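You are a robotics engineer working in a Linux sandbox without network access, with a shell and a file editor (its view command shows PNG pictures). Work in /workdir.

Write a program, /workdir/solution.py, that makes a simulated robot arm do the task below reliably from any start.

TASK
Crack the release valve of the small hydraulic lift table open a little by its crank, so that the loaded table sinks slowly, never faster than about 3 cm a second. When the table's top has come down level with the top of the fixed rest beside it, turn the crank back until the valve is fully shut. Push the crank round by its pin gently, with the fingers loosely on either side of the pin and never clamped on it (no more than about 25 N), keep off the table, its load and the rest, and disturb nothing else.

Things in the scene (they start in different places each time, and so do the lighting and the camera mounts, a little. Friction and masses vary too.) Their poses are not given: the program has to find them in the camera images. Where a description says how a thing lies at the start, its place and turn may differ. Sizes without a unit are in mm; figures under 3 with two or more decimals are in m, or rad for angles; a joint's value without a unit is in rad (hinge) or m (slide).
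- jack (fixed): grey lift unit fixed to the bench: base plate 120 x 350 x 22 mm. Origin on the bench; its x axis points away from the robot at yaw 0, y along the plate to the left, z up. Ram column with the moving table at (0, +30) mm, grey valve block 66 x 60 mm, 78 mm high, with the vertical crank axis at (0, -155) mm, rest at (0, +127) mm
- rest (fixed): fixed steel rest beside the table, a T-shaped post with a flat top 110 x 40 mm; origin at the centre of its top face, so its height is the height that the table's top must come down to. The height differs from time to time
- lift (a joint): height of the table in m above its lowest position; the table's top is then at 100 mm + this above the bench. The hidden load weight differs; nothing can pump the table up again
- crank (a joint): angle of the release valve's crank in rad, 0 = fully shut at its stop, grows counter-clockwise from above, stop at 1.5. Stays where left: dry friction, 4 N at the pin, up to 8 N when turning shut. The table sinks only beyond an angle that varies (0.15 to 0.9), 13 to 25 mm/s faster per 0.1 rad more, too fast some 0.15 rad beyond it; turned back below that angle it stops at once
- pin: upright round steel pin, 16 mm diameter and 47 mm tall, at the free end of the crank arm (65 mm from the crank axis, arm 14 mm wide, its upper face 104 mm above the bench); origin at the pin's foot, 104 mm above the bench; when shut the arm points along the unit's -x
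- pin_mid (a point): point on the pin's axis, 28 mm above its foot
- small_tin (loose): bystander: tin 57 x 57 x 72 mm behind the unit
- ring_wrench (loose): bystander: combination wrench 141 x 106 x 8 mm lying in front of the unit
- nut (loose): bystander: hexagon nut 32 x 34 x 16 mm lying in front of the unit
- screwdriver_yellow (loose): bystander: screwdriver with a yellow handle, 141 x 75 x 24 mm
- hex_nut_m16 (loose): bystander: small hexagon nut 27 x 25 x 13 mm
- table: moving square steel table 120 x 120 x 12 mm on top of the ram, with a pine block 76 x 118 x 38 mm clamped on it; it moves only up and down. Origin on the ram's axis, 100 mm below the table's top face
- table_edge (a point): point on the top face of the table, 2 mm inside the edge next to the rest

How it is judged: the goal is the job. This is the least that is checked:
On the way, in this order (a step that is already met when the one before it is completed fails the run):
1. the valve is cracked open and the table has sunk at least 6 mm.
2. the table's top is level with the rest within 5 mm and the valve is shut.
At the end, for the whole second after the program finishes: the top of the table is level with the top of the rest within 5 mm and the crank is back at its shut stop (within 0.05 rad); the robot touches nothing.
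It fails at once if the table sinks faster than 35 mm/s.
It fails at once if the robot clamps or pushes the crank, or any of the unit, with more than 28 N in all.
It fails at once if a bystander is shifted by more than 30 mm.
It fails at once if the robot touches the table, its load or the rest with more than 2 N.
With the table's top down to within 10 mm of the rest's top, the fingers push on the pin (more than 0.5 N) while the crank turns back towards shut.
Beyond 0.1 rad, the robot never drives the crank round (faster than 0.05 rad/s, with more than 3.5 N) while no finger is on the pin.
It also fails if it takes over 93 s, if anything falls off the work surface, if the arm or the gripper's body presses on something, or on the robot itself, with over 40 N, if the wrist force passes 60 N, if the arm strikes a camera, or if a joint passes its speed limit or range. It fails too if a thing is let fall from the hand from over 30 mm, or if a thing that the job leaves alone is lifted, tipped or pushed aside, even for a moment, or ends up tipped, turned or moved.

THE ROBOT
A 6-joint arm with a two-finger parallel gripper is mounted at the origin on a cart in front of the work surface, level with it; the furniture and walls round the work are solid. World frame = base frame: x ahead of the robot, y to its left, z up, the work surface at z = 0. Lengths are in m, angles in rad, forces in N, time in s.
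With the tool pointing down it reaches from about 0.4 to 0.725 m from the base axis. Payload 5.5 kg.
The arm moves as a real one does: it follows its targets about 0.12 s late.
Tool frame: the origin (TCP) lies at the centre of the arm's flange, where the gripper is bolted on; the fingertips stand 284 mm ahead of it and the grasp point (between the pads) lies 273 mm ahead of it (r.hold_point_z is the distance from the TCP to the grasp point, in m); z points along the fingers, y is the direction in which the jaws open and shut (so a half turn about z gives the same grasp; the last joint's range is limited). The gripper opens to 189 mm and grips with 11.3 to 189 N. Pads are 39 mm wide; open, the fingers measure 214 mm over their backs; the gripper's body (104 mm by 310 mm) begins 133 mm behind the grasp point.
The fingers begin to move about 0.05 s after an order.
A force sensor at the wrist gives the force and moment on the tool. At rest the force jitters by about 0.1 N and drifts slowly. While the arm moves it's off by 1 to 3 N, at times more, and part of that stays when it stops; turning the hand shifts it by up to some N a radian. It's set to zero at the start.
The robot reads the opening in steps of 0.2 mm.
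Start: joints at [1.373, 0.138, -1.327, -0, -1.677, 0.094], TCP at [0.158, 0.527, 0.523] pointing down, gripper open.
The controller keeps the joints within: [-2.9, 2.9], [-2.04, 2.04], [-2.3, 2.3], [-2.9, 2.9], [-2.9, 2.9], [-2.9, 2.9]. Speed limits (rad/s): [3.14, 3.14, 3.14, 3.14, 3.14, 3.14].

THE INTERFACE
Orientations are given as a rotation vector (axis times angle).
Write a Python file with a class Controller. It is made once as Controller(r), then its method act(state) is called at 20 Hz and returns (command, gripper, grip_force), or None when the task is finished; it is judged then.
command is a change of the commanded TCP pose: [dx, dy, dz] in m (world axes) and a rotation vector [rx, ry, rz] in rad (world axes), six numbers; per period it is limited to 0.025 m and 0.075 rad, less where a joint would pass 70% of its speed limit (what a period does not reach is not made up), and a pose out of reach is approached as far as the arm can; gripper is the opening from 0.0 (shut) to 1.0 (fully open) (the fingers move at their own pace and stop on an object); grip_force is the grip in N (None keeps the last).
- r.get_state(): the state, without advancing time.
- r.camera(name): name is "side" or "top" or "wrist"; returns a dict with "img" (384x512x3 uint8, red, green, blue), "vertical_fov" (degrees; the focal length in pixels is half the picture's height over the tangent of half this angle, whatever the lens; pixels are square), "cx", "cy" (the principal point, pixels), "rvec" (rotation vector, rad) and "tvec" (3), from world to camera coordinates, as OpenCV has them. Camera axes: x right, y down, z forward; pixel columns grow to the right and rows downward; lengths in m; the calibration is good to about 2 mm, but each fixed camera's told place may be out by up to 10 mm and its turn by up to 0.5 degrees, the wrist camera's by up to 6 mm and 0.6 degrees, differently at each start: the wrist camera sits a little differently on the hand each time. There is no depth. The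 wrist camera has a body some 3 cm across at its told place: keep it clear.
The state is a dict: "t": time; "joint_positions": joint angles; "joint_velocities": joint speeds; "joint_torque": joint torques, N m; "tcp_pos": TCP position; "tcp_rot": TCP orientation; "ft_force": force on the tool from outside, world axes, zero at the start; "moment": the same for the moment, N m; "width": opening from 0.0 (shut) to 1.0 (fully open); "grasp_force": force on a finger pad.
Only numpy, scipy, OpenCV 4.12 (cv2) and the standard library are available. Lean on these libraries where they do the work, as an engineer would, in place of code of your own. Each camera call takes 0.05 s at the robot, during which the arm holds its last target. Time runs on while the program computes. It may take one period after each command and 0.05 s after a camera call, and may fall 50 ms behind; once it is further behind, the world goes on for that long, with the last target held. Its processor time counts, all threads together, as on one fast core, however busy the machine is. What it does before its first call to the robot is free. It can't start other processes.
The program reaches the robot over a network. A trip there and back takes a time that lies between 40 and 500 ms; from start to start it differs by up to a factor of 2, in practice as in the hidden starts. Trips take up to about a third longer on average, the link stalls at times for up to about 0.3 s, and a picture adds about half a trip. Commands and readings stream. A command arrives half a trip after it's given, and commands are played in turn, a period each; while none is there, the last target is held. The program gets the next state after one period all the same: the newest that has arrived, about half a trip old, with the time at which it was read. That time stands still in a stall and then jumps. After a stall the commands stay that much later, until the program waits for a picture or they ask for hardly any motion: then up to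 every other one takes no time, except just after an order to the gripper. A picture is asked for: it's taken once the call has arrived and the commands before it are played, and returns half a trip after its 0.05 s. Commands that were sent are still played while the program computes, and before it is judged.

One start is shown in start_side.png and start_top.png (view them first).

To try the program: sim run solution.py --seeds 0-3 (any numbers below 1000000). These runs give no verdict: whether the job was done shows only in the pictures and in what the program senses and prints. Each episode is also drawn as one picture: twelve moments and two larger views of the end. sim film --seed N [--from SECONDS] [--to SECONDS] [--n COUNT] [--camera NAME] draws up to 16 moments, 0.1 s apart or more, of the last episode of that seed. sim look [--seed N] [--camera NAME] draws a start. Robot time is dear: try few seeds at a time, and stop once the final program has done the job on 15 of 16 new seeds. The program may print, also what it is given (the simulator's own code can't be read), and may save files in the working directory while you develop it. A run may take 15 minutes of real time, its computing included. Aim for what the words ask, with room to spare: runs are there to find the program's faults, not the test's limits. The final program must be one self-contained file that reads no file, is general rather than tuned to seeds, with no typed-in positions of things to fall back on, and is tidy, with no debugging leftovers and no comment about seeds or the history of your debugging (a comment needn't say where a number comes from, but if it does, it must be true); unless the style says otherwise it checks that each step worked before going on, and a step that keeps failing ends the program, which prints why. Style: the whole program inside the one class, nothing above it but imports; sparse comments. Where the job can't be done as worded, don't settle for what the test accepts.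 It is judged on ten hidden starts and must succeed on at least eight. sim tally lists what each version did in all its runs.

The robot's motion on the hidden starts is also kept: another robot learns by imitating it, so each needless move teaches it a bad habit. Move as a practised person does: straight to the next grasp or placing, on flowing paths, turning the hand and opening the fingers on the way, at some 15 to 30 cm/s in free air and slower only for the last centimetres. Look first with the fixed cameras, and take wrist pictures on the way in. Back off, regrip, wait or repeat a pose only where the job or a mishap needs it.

View /workdir/start_side.png

View /workdir/start_top.png

```bash
cd /workdir; ls -la; sim --help; sim run --help; sim look --help; sim film --help; nproc; python3 -c "import cv2,scipy,numpy;print(cv2.__version__,scipy.__version__,numpy.__version__)"
```

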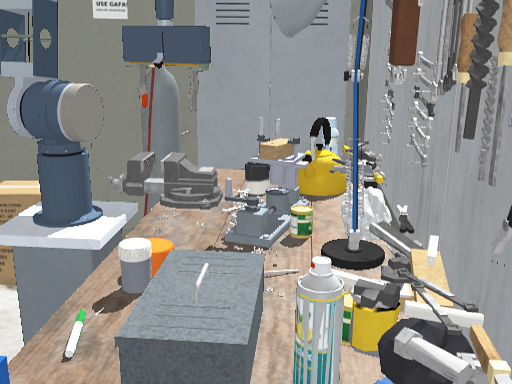

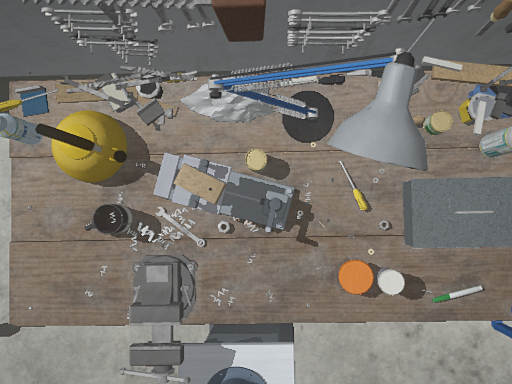

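```text
total 624
drwxr-xr-x  3 agent agent   4096 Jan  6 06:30 .
drwxr-xr-x 23 root  root    4096 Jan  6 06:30 ..
drwxr-xr-x  2 agent agent   4096 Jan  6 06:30 pics
-rw-r--r--  1 agent agent 303457 Jan  1  1970 start_side.png
-rw-r--r--  1 agent agent 317311 Jan  1  1970 start_top.png
usage: sim [-h] {run,look,film,tally} ...

positional arguments:
  {run,look,film,tally}

options:
  -h, --help            show this help message and exit
usage: sim run [-h] [--seeds SEEDS] [--film] program

positional arguments:
  program

options:
  -h, --help     show this help message and exit
  --seeds SEEDS
  --film
usage: sim look [-h] [--seed SEED] [--camera CAMERA]

options:
  -h, --help       show this help message and exit
  --seed SEED
  --camera CAMERA
usage: sim film [-h] [--seed SEED] [--from START] [--to STOP] [--n N]
                [--camera CAMERA]

options:
  -h, --help       show this help message and exit
  --seed SEED
  --from START
  --to STOP
  --n N
  --camera CAMERA
4
4.12.0 1.16.1 2.3.5
```

```bash
cd /workdir; ls pics; python3 -c "
import cv2
a=cv2.imread('start_side.png');b=cv2.imread('start_top.png');print(a.shape)
A=cv2.resize(a[110:260,190:340],None,fx=6,fy=6,interpolation=cv2.INTER_CUBIC)
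B=cv2.resize(b[120:270,145:325],None,fx=6,fy=6,interpolation=cv2.INTER_CUBIC)
cv2.imwrite('/tmp/z.png',cv2.hconcat([A,B]))"; sim look --seed 1; sim look --seed 1 --camera wrist; sim tally; ls pics
```

View /tmp/z.png

```text
(384, 512, 3)
picture: /workdir/pics/look_1.png
picture: /workdir/pics/look_2.png
no runs yet
look_1.png
look_2.png
```

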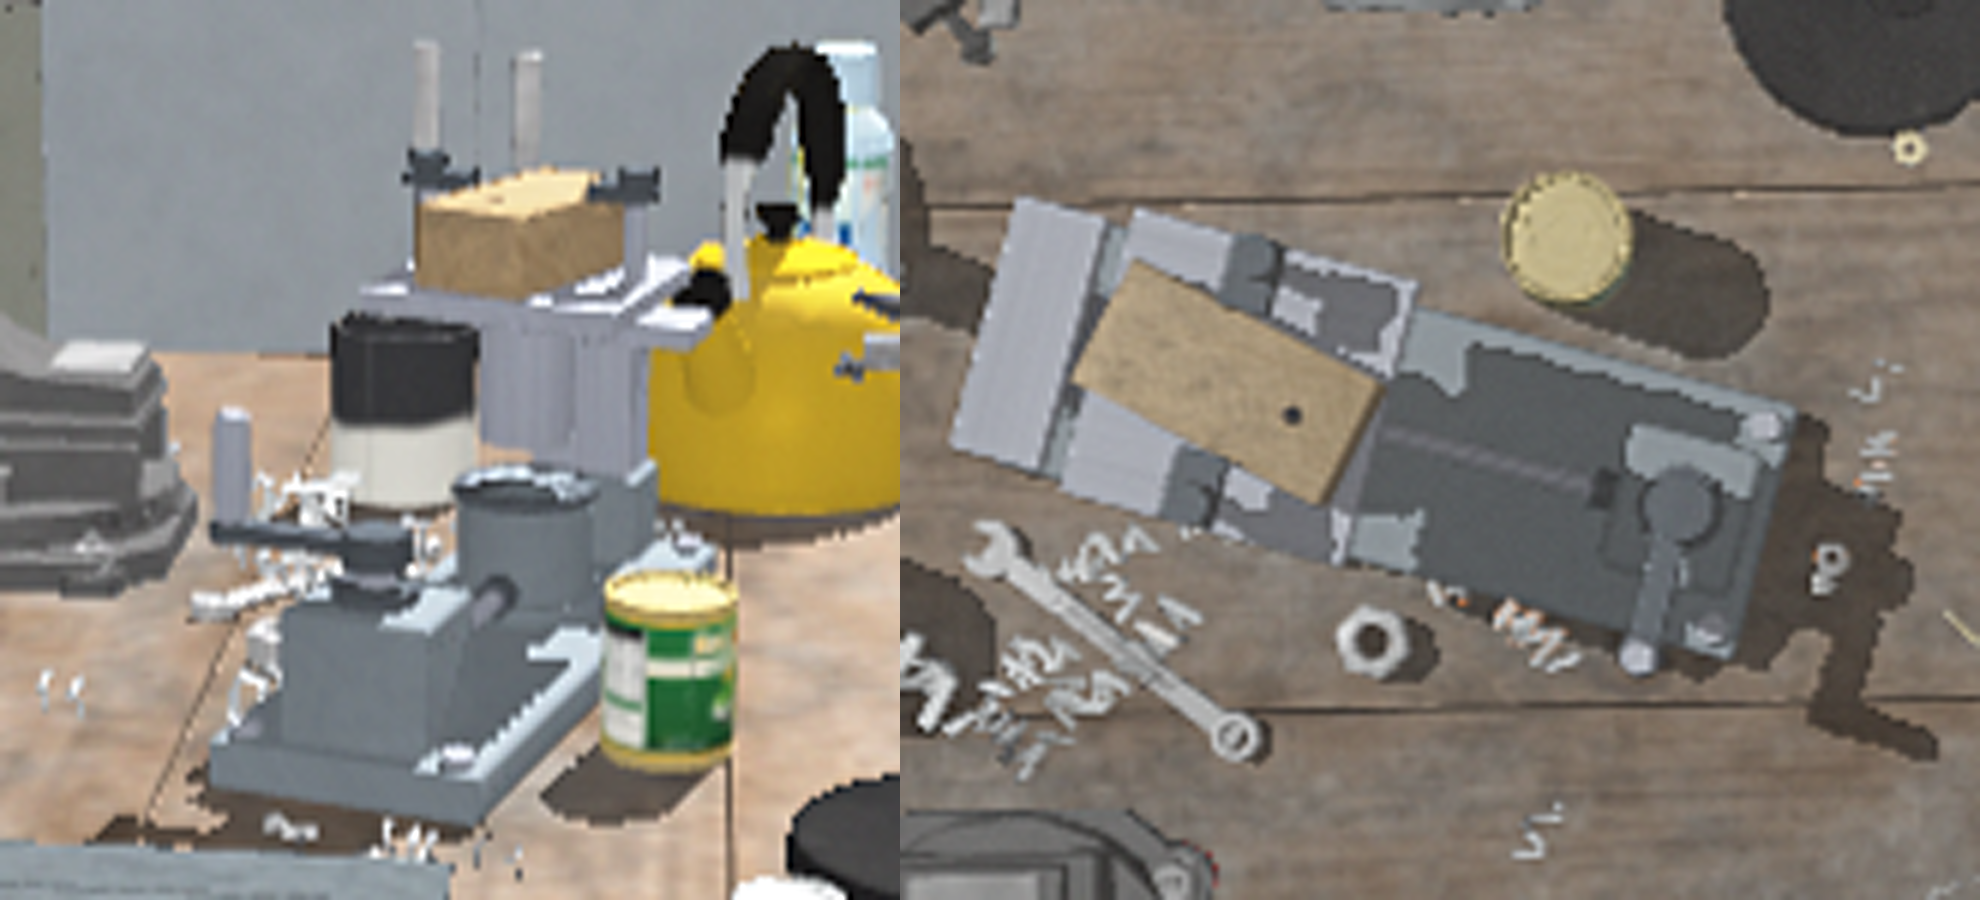

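View /workdir/pics/look_1.png

View /workdir/pics/look_2.png

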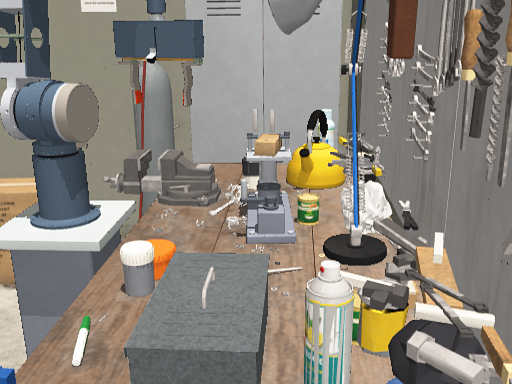

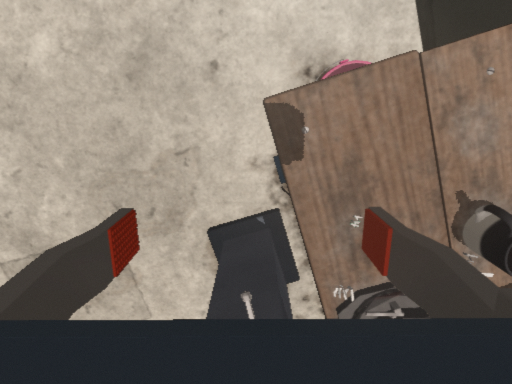

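```bash
cd /workdir; mkdir -p data; cat > probe.py <<'E'
import pickle, time, numpy as np
class Controller:
    def __init__(s,r):
        s.r=r
    def act(s,st):
        r=s.r
        d={'st':st}
        for n in ('top','side','wrist'):
            d[n]=r.camera(n); print(n, r.get_state()['t'],{k:v for k,v in d[n].items() if k!='img'})
        print(st, r.hold_point_z, [a for a in dir(r) if not a.startswith('_')])
        pickle.dump(d,open('data/p_%d.pkl'%(time.time()*1000),'wb'))
        return None
E
sim run probe.py --seeds 0-5; ls data pics
```

```text
seed 0: ran (1.67 s)
  peaks (forces smoothed over 0.04 s; joint_speed as a share of its limit): {'wrist_N': 0.07, 'joint_speed': 0.0}
  printed:
    top 0.1 {'vertical_fov': 40.02033623135344, 'cx': 261.74861215848694, 'cy': 190.3195730485951, 'rvec': array([ 2.19738205, -2.19765849,  0.05427671]), 'tvec': array([-0.08622879,  0.5728979 ,  1.42002487])}
    side 0.2083 {'vertical_fov': 39.21756232343375, 'cx': 258.43883334676315, 'cy': 191.20333306505773, 'rvec': array([ 1.83887833,  0.02949433, -0.05786556]), 'tvec': array([-0.53643417,  0.10620099,  1.48118245])}
    wrist 0.3583 {'vertical_fov': 63.68215111207682, 'cx': 254.29557104977346, 'cy': 191.47818923997062, 'rvec': array([-2.85121528,  0.4161925 ,  0.05489797]), 'tvec': array([-1.18119084e-04,  4.97378481e-01,  6.33867252e-01])}
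    {'t': 0.0, 'joint_positions': array([ 1.37258548e+00,  1.37971042e-01, -1.32778129e+00,  1.16085454e-04,
           -1.67669942e+00,  9.35627144e-02]), 'joint_velocities': array([ 0.00027866, -0.00047114, -0.00126695, -0.00020045, -0.00089222,
           -0.00031537]), 'joint_torque': array([ 4.75504114e-03, -7.03676099e+01,  4.42576957e+01, -3.34779733e+00,
           -6.22674129e-03,  2.88224731e-03]), 'tcp_pos': array([0.15819564, 0.52682706, 0.52245027]), 'tcp_rot': array([ 2.52037050e+00,  1.87463673e+00, -1.12398760e-03]), 'ft_force': array([0., 0., 0.]), 'moment': array([-4.75420733e-05, -6.68932160e-04,  4.04644020e-04]), 'grasp_force': 0.0, 'width': 0.9996924056003395} 0.2729 ['PlanningError', 'camera', 'get_state', 'hold_point_z']
seed 1: ran (1.72 s)
  peaks (forces smoothed over 0.04 s; joint_speed as a share of its limit): {'wrist_N': 0.07, 'joint_speed': 0.0}
  printed:
    top 0.1083 {'vertical_fov': 40.02033623135344, 'cx': 261.74861215848694, 'cy': 190.3195730485951, 'rvec': array([ 2.18986752, -2.23216533,  0.03067412]), 'tvec': array([-0.08924061,  0.53476495,  1.42567283])}
    side 0.25 {'vertical_fov': 39.21756232343375, 'cx': 258.43883334676315, 'cy': 191.20333306505773, 'rvec': array([ 1.87427636,  0.05253185, -0.0564518 ]), 'tvec': array([-0.53959755,  0.06815611,  1.49337646])}
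    wrist 0.3917 {'vertical_fov': 63.68215111207682, 'cx': 254.29557104977346, 'cy': 191.47818923997062, 'rvec': array([-2.85121546,  0.41619241,  0.05489785]), 'tvec': array([-1.23161087e-04,  4.97377745e-01,  6.33868631e-01])}
    {'t': 0.0, 'joint_positions': array([ 1.37260281e+00,  1.37986921e-01, -1.32780546e+00,  9.88384561e-05,
           -1.67669452e+00,  9.36085449e-02]), 'joint_velocities': array([-3.22449370e-04, -4.74052510e-05, -1.13874960e-03,  1.25146414e-04,
            7.80472084e-04,  4.43091360e-04]), 'joint_torque': array([ 6.30071998e-03, -7.03769566e+01,  4.42612235e+01, -3.34673880e+00,
            1.64969407e-03,  6.66873773e-03]), 'tcp_pos': array([0.15818996, 0.52683021, 0.52243067]), 'tcp_rot': array([ 2.52036980e+00,  1.87457686e+00, -1.14694570e-03]), 'ft_force': array([0., 0., 0.]), 'moment': array([0.0077533 , 0.00516857, 0.00292153]), 'grasp_force': 0.0, 'width': 0.9996924056003395} 0.2729 ['PlanningError', 'camera', 'get_state', 'hold_point_z']
seed 2: ran (1.63 s)
  peaks (forces smoothed over 0.04 s; joint_speed as a share of its limit): {'wrist_N': 0.07, 'joint_speed': 0.0}
  printed:
    top 0.0833 {'vertical_fov': 40.02033623135344, 'cx': 261.74861215848694, 'cy': 190.3195730485951, 'rvec': array([ 2.16146369, -2.22774322,  0.04760298]), 'tvec': array([-0.08069735,  0.56116431,  1.4470174 ])}
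    side 0.2083 {'vertical_fov': 39.21756232343375, 'cx': 258.43883334676315, 'cy': 191.20333306505773, 'rvec': array([ 1.83948143,  0.04236421, -0.05171864]), 'tvec': array([-0.55764103,  0.1175523 ,  1.48726536])}
    wrist 0.3167 {'vertical_fov': 63.68215111207682, 'cx': 254.29557104977346, 'cy': 191.47818923997062, 'rvec': array([-2.85121525,  0.41619258,  0.05489769]), 'tvec': array([-1.27104129e-04,  4.97378074e-01,  6.33869581e-01])}
    {'t': 0.0, 'joint_positions': array([ 1.37262613e+00,  1.37987514e-01, -1.32779431e+00,  1.14469676e-04,
           -1.67671338e+00,  9.36224457e-02]), 'joint_velocities': array([-0.00043085, -0.00059012,  0.0001563 ,  0.00047495,  0.00035928,
           -0.00095453]), 'joint_torque': array([ 4.78064693e-03, -7.03832395e+01,  4.42574171e+01, -3.34793942e+00,
           -5.57998029e-03, -5.10322019e-03]), 'tcp_pos': array([0.15817439, 0.5268327 , 0.52243489]), 'tcp_rot': array([ 2.52036422e+00,  1.87459437e+00, -1.17295628e-03]), 'ft_force': array([0., 0., 0.]), 'moment': array([-0.00011902,  0.00112639,  0.0008494 ]), 'grasp_force': 0.0, 'width': 0.9996924056003395} 0.2729 ['PlanningError', 'camera', 'get_state', 'hold_point_z']
seed 3: ran (1.81 s, 0.09 s of it while the program computed)
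  peaks (forces smoothed over 0.04 s; joint_speed as a share of its limit): {'wrist_N': 0.08, 'joint_speed': 0.0}
  printed:
    top 0.1 {'vertical_fov': 40.02033623135344, 'cx': 261.74861215848694, 'cy': 190.3195730485951, 'rvec': array([ 2.19145188, -2.21874912,  0.03462563]), 'tvec': array([-0.09630846,  0.55075855,  1.4491201 ])}
    side 0.25 {'vertical_fov': 39.21756232343375, 'cx': 258.43883334676315, 'cy': 191.20333306505773, 'rvec': array([ 1.8637783 ,  0.06579117, -0.00853827]), 'tvec': array([-0.56260134,  0.05649964,  1.47836576])}
    wrist 0.3917 {'vertical_fov': 63.68215111207682, 'cx': 254.29557104977346, 'cy': 191.47818923997062, 'rvec': array([-2.85121546,  0.41619241,  0.05489785]), 'tvec': array([-1.20554936e-04,  4.97377130e-01,  6.33868004e-01])}
    {'t': 0.0, 'joint_positions': array([ 1.37260932e+00,  1.37984396e-01, -1.32781162e+00,  1.12500600e-04,
           -1.67667120e+00,  9.35994152e-02]), 'joint_velocities': array([-0.000574  ,  0.00023368, -0.00030134,  0.00064798, -0.00033914,
           -0.0007504 ]), 'joint_torque': array([-1.18504441e-03, -7.03937955e+01,  4.42558114e+01, -3.33994279e+00,
           -2.21647042e-03, -9.91019207e-04]), 'tcp_pos': array([0.15818459, 0.52683483, 0.52242813]), 'tcp_rot': array([ 2.52037246e+00,  1.87461228e+00, -1.13826318e-03]), 'ft_force': array([0., 0., 0.]), 'moment': array([-0.00610375,  0.00095601,  0.00465304]), 'grasp_force': 0.0, 'width': 0.9996924056003395} 0.2729 ['PlanningError', 'camera', 'get_state', 'hold_point_z']
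seed 4: ran (1.7 s, 0.06 s of it while the program computed)
  peaks (forces smoothed over 0.04 s; joint_speed as a share of its limit): {'wrist_N': 0.07, 'joint_speed': 0.0}
  printed:
    top 0.1583 {'vertical_fov': 40.02033623135344, 'cx': 261.74861215848694, 'cy': 190.3195730485951, 'rvec': array([ 2.15992099, -2.23781596,  0.06348789]), 'tvec': array([-0.08723486,  0.57666511,  1.40534648])}
    side 0.2667 {'vertical_fov': 39.21756232343375, 'cx': 258.43883334676315, 'cy': 191.20333306505773, 'rvec': array([ 1.85041113,  0.06736582, -0.02155576]), 'tvec': array([-0.55528587,  0.0873519 ,  1.48219427])}
    wrist 0.3833 {'vertical_fov': 63.68215111207682, 'cx': 254.29557104977346, 'cy': 191.47818923997062, 'rvec': array([-2.85121546,  0.41619241,  0.05489785]), 'tvec': array([-1.24140793e-04,  4.97377926e-01,  6.33868867e-01])}
    {'t': 0.0, 'joint_positions': array([ 1.37260689e+00,  1.37987650e-01, -1.32779921e+00,  1.26393920e-04,
           -1.67669091e+00,  9.35982341e-02]), 'joint_velocities': array([-2.51021272e-04,  5.20100003e-06, -6.43713648e-04, -2.26680729e-04,
           -5.68622317e-04, -1.08595101e-04]), 'joint_torque': array([ 3.53759291e-03, -7.03887699e+01,  4.42557794e+01, -3.34511283e+00,
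           -1.19544185e-02, -3.86932490e-03]), 'tcp_pos': array([0.15818303, 0.52683378, 0.52243163]), 'tcp_rot': array([ 2.52037483e+00,  1.87461445e+00, -1.16509474e-03]), 'ft_force': array([0., 0., 0.]), 'moment': array([ 0.00108276, -0.00202512,  0.00947655]), 'grasp_force': 0.0, 'width': 0.9996924056003395} 0.2729 ['PlanningError', 'camera', 'get_state', 'hold_point_z']
seed 5: ran (1.67 s)
  peaks (forces smoothed over 0.04 s; joint_speed as a share of its limit): {'wrist_N': 0.07, 'joint_speed': 0.0}
  printed:
    top 0.1 {'vertical_fov': 40.02033623135344, 'cx': 261.74861215848694, 'cy': 190.3195730485951, 'rvec': array([ 2.1689923 , -2.21835679,  0.06680476]), 'tvec': array([-0.08991901,  0.56275944,  1.43423447])}
    side 0.225 {'vertical_fov': 39.21756232343375, 'cx': 258.43883334676315, 'cy': 191.20333306505773, 'rvec': array([ 1.8418279 ,  0.05602459, -0.06911411]), 'tvec': array([-0.53126687,  0.10372677,  1.50377869])}
    wrist 0.3417 {'vertical_fov': 63.68215111207682, 'cx': 254.29557104977346, 'cy': 191.47818923997062, 'rvec': array([-2.85121525,  0.41619236,  0.0548978 ]), 'tvec': array([-1.23684382e-04,  4.97378322e-01,  6.33868719e-01])}
    {'t': 0.0, 'joint_positions': array([ 1.37261063e+00,  1.37969278e-01, -1.32780371e+00,  8.60774418e-05,
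           -1.67668762e+00,  9.35764626e-02]), 'joint_velocities': array([ 8.01813283e-05,  7.16747881e-04, -8.20249670e-04, -6.14509573e-04,
            1.00480707e-04, -3.29032327e-04]), 'joint_torque': array([ 4.24263031e-03, -7.04018336e+01,  4.42486402e+01, -3.34182758e+00,
           -1.38674706e-02,  3.34955438e-03]), 'tcp_pos': array([0.15818773, 0.52682846, 0.52244201]), 'tcp_rot': array([ 2.52034023e+00,  1.87463034e+00, -1.10293397e-03]), 'ft_force': array([0., 0., 0.]), 'moment': array([-0.00912014, -0.00320766, -0.00077808]), 'grasp_force': 0.0, 'width': 0.9996924056003395} 0.2729 ['PlanningError', 'camera', 'get_state', 'hold_point_z']
6 run
data:
p_1799217212079.pkl
p_1799217212400.pkl
p_1799217212422.pkl
p_1799217215067.pkl
p_1799217226534.pkl
p_1799217227574.pkl

pics:
look_1.png
look_2.png
```

```bash
cd /workdir; cat > /tmp/v.py <<'E'
import pickle,glob,cv2,numpy as np
from scipy.spatial.transform import Rotation as R
np.set_printoptions(precision=4,suppress=True)
rows=[];rows2=[]
for f in sorted(glob.glob('data/p_*.pkl')):
    d=pickle.load(open(f,'rb'))
    for n in('top','side','wrist'):
        c=d[n];Rm=R.from_rotvec(c['rvec']).as_matrix();p=-Rm.T@c['tvec']
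        print(n,p,Rm[2])
    T=R.from_rotvec(d['st']['tcp_rot']).as_matrix()
    rows.append(cv2.resize(d['top']['img'][100:290,120:340,::-1],None,fx=3,fy=3,interpolation=cv2.INTER_CUBIC))
    rows2.append(cv2.resize(d['side']['img'][90:260,190:340,::-1],None,fx=4,fy=4,interpolation=cv2.INTER_CUBIC))
print(T);print(T.T@(p-d['st']['tcp_pos']),'\n',T.T@Rm.T)
cv2.imwrite('/tmp/a.png',cv2.vconcat([cv2.hconcat(rows[:3]),cv2.hconcat(rows[3:])]))
cv2.imwrite('/tmp/b.png',cv2.vconcat([cv2.hconcat(rows2[:3]),cv2.hconcat(rows2[3:])]))
E
python3 /tmp/v.py
```

View /tmp/a.png

View /tmp/b.png

```text
top [ 0.4985 -0.0939  1.4385] [ 0.0241 -0.0039 -0.9997]
side [ 0.6362 -1.3661  0.5051] [-0.0658  0.9519 -0.2992]
wrist [0.1844 0.6178 0.4831] [-0.0741 -0.2486 -0.9658]
top [ 0.5031 -0.1035  1.4659] [ 0.0319  0.0003 -0.9995]
side [ 0.618  -1.3693  0.4983] [-0.0397  0.9562 -0.2899]
wrist [0.1844 0.6178 0.4831] [-0.0741 -0.2486 -0.9658]
top [ 0.4883 -0.1033  1.4718] [ 0.0481  0.0039 -0.9988]
side [ 0.6424 -1.3686  0.5009] [-0.0577  0.9623 -0.2656]
wrist [0.1844 0.6178 0.4832] [-0.0741 -0.2486 -0.9658]
top [ 0.5037 -0.0847  1.4461] [ 0.0483 -0.0011 -0.9988]
side [ 0.6185 -1.3706  0.4814] [-0.0552  0.9627 -0.2647]
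wrist [0.1844 0.6178 0.4831] [-0.0741 -0.2486 -0.9658]
top [ 0.5015 -0.0963  1.4333] [ 0.0505 -0.008  -0.9987]
side [ 0.625  -1.3662  0.5058] [-0.0498  0.9595 -0.2771]
wrist [0.1844 0.6178 0.4831] [-0.0741 -0.2486 -0.9658]
top [ 0.4772 -0.0968  1.4645] [ 0.0575 -0.004  -0.9983]
side [ 0.6449 -1.3766  0.4932] [-0.0768  0.9604 -0.268 ]
wrist [0.1844 0.6178 0.4831] [-0.0741 -0.2486 -0.9658]
[[ 0.2876  0.9577 -0.0003]
 [ 0.9577 -0.2876 -0.0008]
 [-0.0009 -0.     -1.    ]]
[ 0.0947 -0.0011  0.0392] 
 [[ 0.0019 -0.966  -0.2586]
 [ 1.      0.0018  0.0005]
 [-0.     -0.2586  0.966 ]]
```

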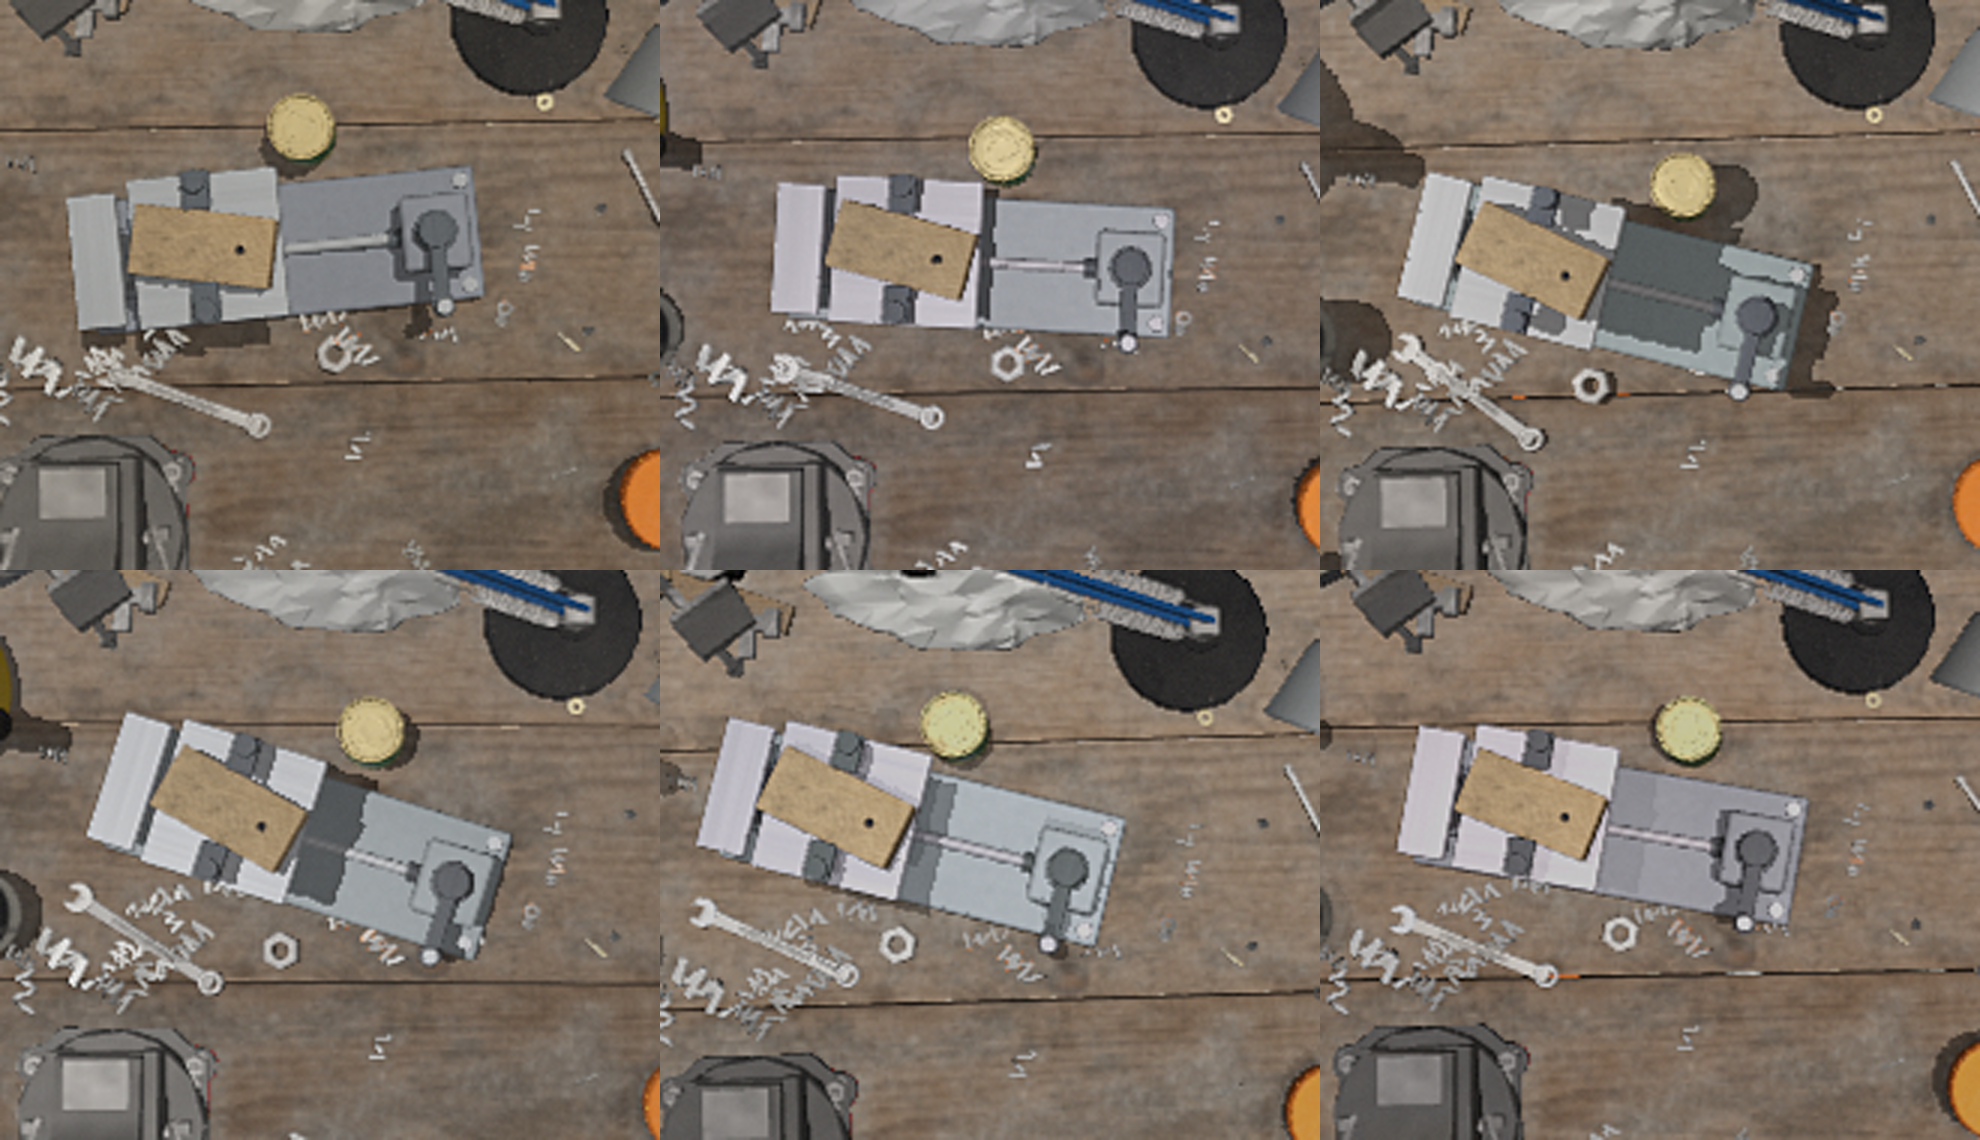

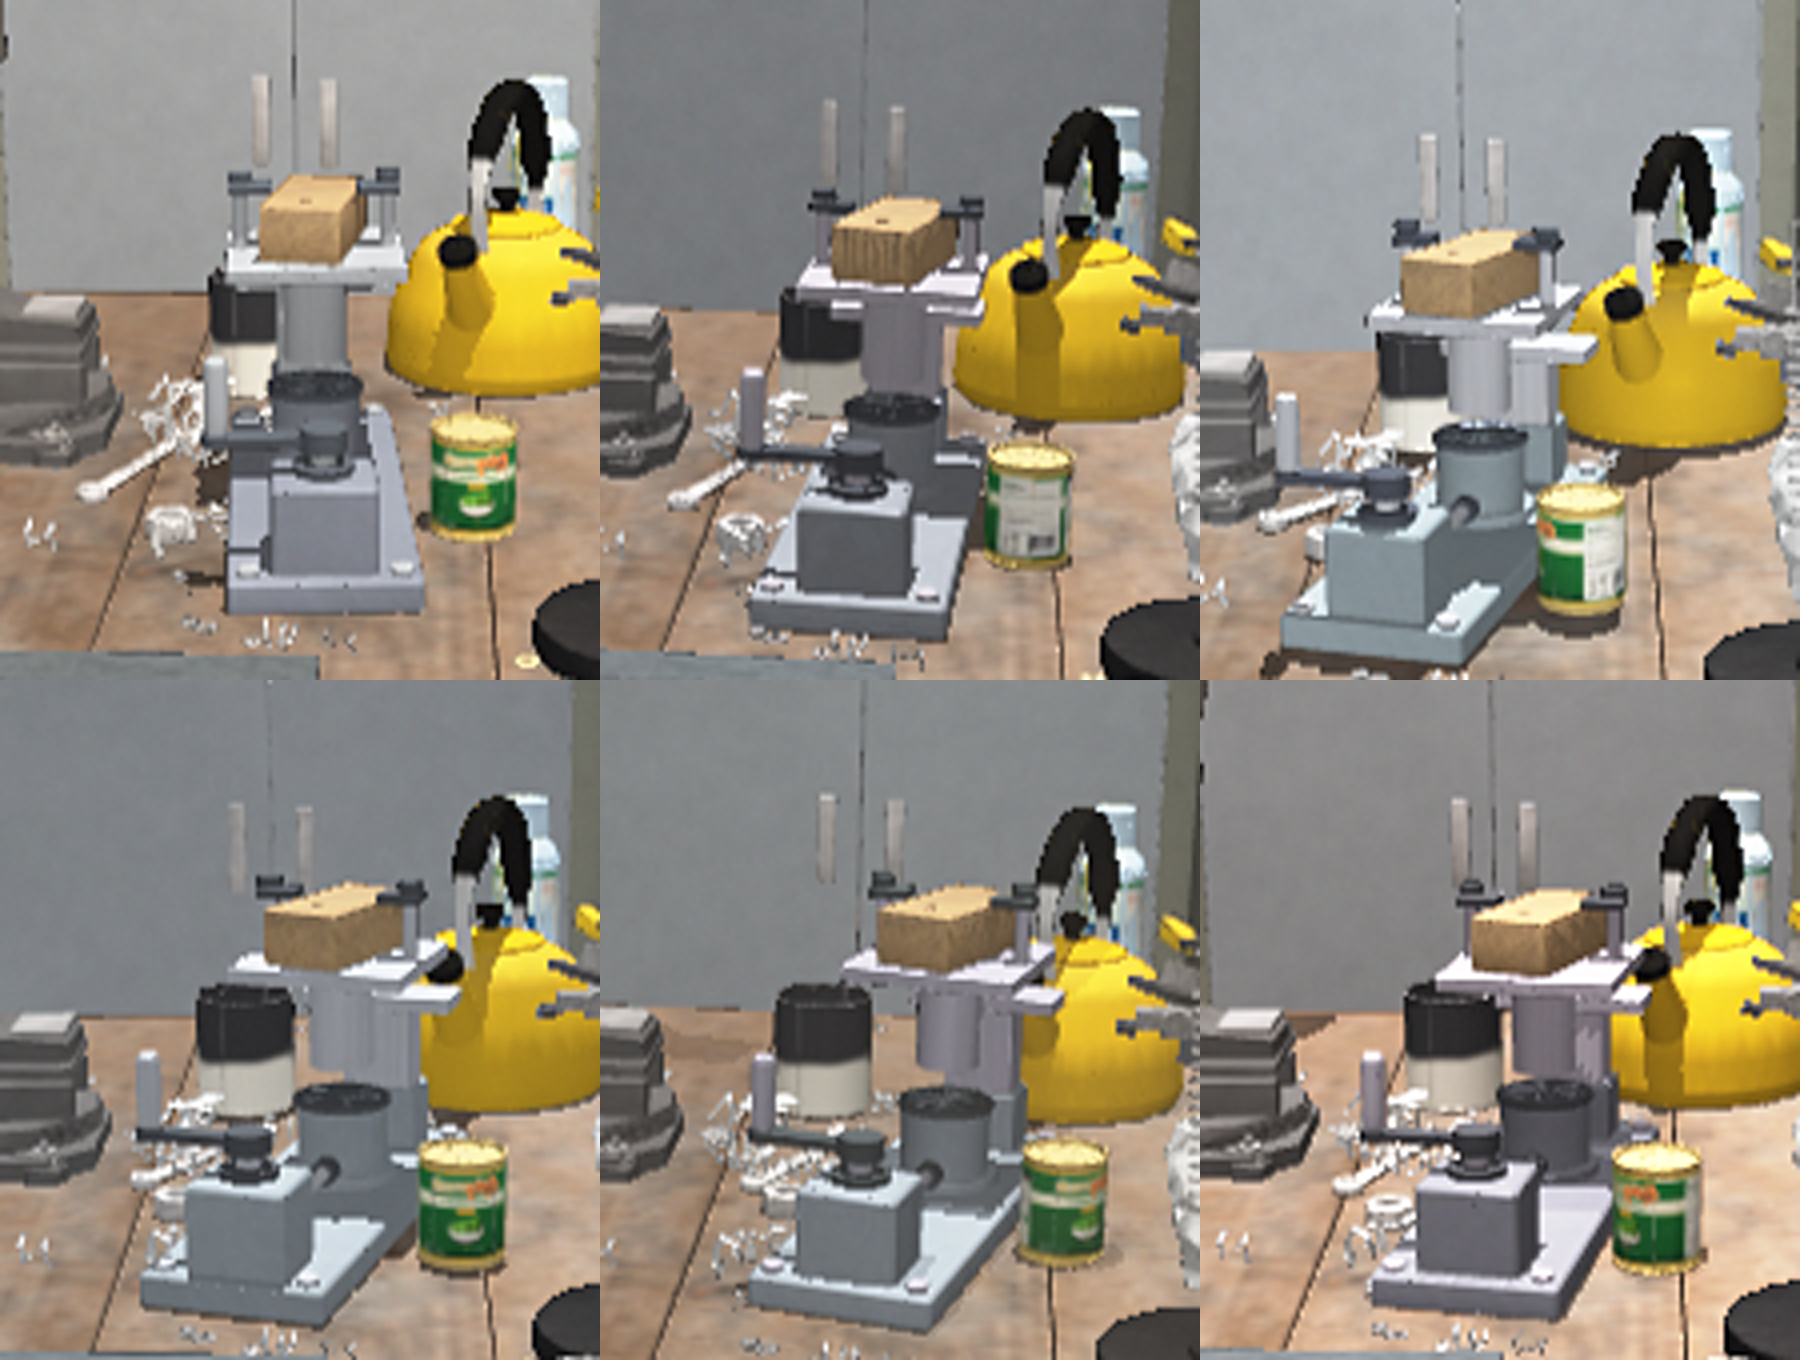

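```bash
cd /workdir; cat > probe2.py <<'E'
import pickle, time, numpy as np
from scipy.spatial.transform import Rotation as R, Slerp
def ori(az,lean,roll=0):
    return R.from_euler('z',az)*R.from_euler('y',-lean)*R.from_euler('x',roll)*R.from_euler('x',np.pi)
class Controller:
    def __init__(s,r):
        s.r=r; s.g=None; s.log=[]; s.pics=[]
    def go(s,g,q,w):
        p=np.array(g)-q.apply([0,0,.273]); p0,q0=s.p,s.q
        n=int(max(np.linalg.norm(p-p0)/.2,(q*q0.inv()).magnitude()/.6)/.05)+4
        sl=Slerp([0,1],R.concatenate([q0,q]))
        for i in range(1,n+1):
            u=.5-.5*np.cos(np.pi*i/n); pp=p0+(p-p0)*u; qq=sl(u)
            c=np.r_[pp-s.p,(qq*s.q.inv()).as_rotvec()]; s.p,s.q=pp,qq
            yield c,w,None
        for i in range(8): yield np.zeros(6),w,None
        d={n:s.r.camera(n) for n in('wrist','side','top')}; d['st']=s.r.get_state(); s.pics.append(d)
        print(d['st']['t'],d['st']['joint_positions'].round(2),(d['st']['tcp_pos']-p).round(4),d['st']['ft_force'].round(2),d['st']['width'])
    def run(s):
        s.pics.append({n:s.r.camera(n) for n in('side','top')})
        yield from s.go([.40,.30,.33],ori(.5,.3),.6)
        yield from s.go([.45,.18,.32],ori(.1,.45),.6)
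        yield from s.go([.50,.12,.34],ori(0,0),.6)
        yield from s.go([.46,.0,.32],ori(.3,.3,.2),.6)
        yield from s.go([.45,-.08,.27],ori(.4,.15,.35),.15)
        yield from s.go([.43,-.10,.25],ori(.5,0,0),.15)
        pickle.dump((s.log,s.pics),open('data/e_%d.pkl'%(time.time()*1000),'wb'))
    def act(s,st):
        s.log.append(st)
        if s.g is None:
            s.p=st['tcp_pos'].copy(); s.q=R.from_rotvec(st['tcp_rot']); s.g=s.run()
        return next(s.g,None)
E
sim run probe2.py --seeds 3; ls data pics
cat > /tmp/v.py <<'E'
import pickle,glob,cv2,numpy as np
log,pics=pickle.load(open(sorted(glob.glob('data/e_*'))[-1],'rb'))
im=[p['wrist']['img'][...,::-1] for p in pics[1:]]
cv2.imwrite('/tmp/a.png',cv2.vconcat([cv2.hconcat(im[:3]),cv2.hconcat(im[3:])]))
im=[p['side']['img'][...,::-1] for p in pics[1:]]
cv2.imwrite('/tmp/b.png',cv2.vconcat([cv2.hconcat(im[:3]),cv2.hconcat(im[3:])]))
E
python3 /tmp/v.py
```

View /tmp/a.png

View /tmp/b.png

```text
seed 3: ran (13.24 s)
  peaks (forces smoothed over 0.04 s; joint_speed as a share of its limit): {'wrist_N': 4.54, 'joint_speed': 0.32}
  printed:
    2.875 [ 0.84 -0.33 -1.65 -0.1  -1.54  0.33] [-0.0001 -0.      0.0005] [ 0.19 -1.02  0.11] 0.6003818413237165
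    4.5917 [ 0.74 -0.54 -1.89 -0.27 -1.43  0.63] [ 0.     -0.0001  0.0004] [ 0.19 -1.38  0.44] 0.6003818413237165
    6.5167 [ 0.34  0.09 -1.2  -0.   -1.86  0.34] [ 0.     -0.0002  0.0004] [ 0.05 -1.63 -0.12] 0.6003818413237165
    8.6583 [-0.22 -0.3  -1.62  0.32 -1.66 -0.49] [0.0002 0.     0.0005] [ 0.32 -1.14 -0.16] 0.6003818413237165
    10.275 [-0.42  0.05 -1.41  0.36 -1.84 -0.78] [0.     0.     0.0004] [ 0.48 -1.18 -0.33] 0.15009546033092913
    11.9083 [-0.11 -0.16 -1.62  0.   -1.68 -0.61] [ 0.     -0.0001  0.0005] [ 0.44 -0.98 -0.32] 0.15009546033092913
seed 3 drawn, picture: /workdir/pics/film_7_3.png
1 run
data:
e_1799217467496.pkl
p_1799217212079.pkl
p_1799217212400.pkl
p_1799217212422.pkl
p_1799217215067.pkl
p_1799217226534.pkl
p_1799217227574.pkl

pics:
film_7_3.png
look_1.png
look_2.png
```

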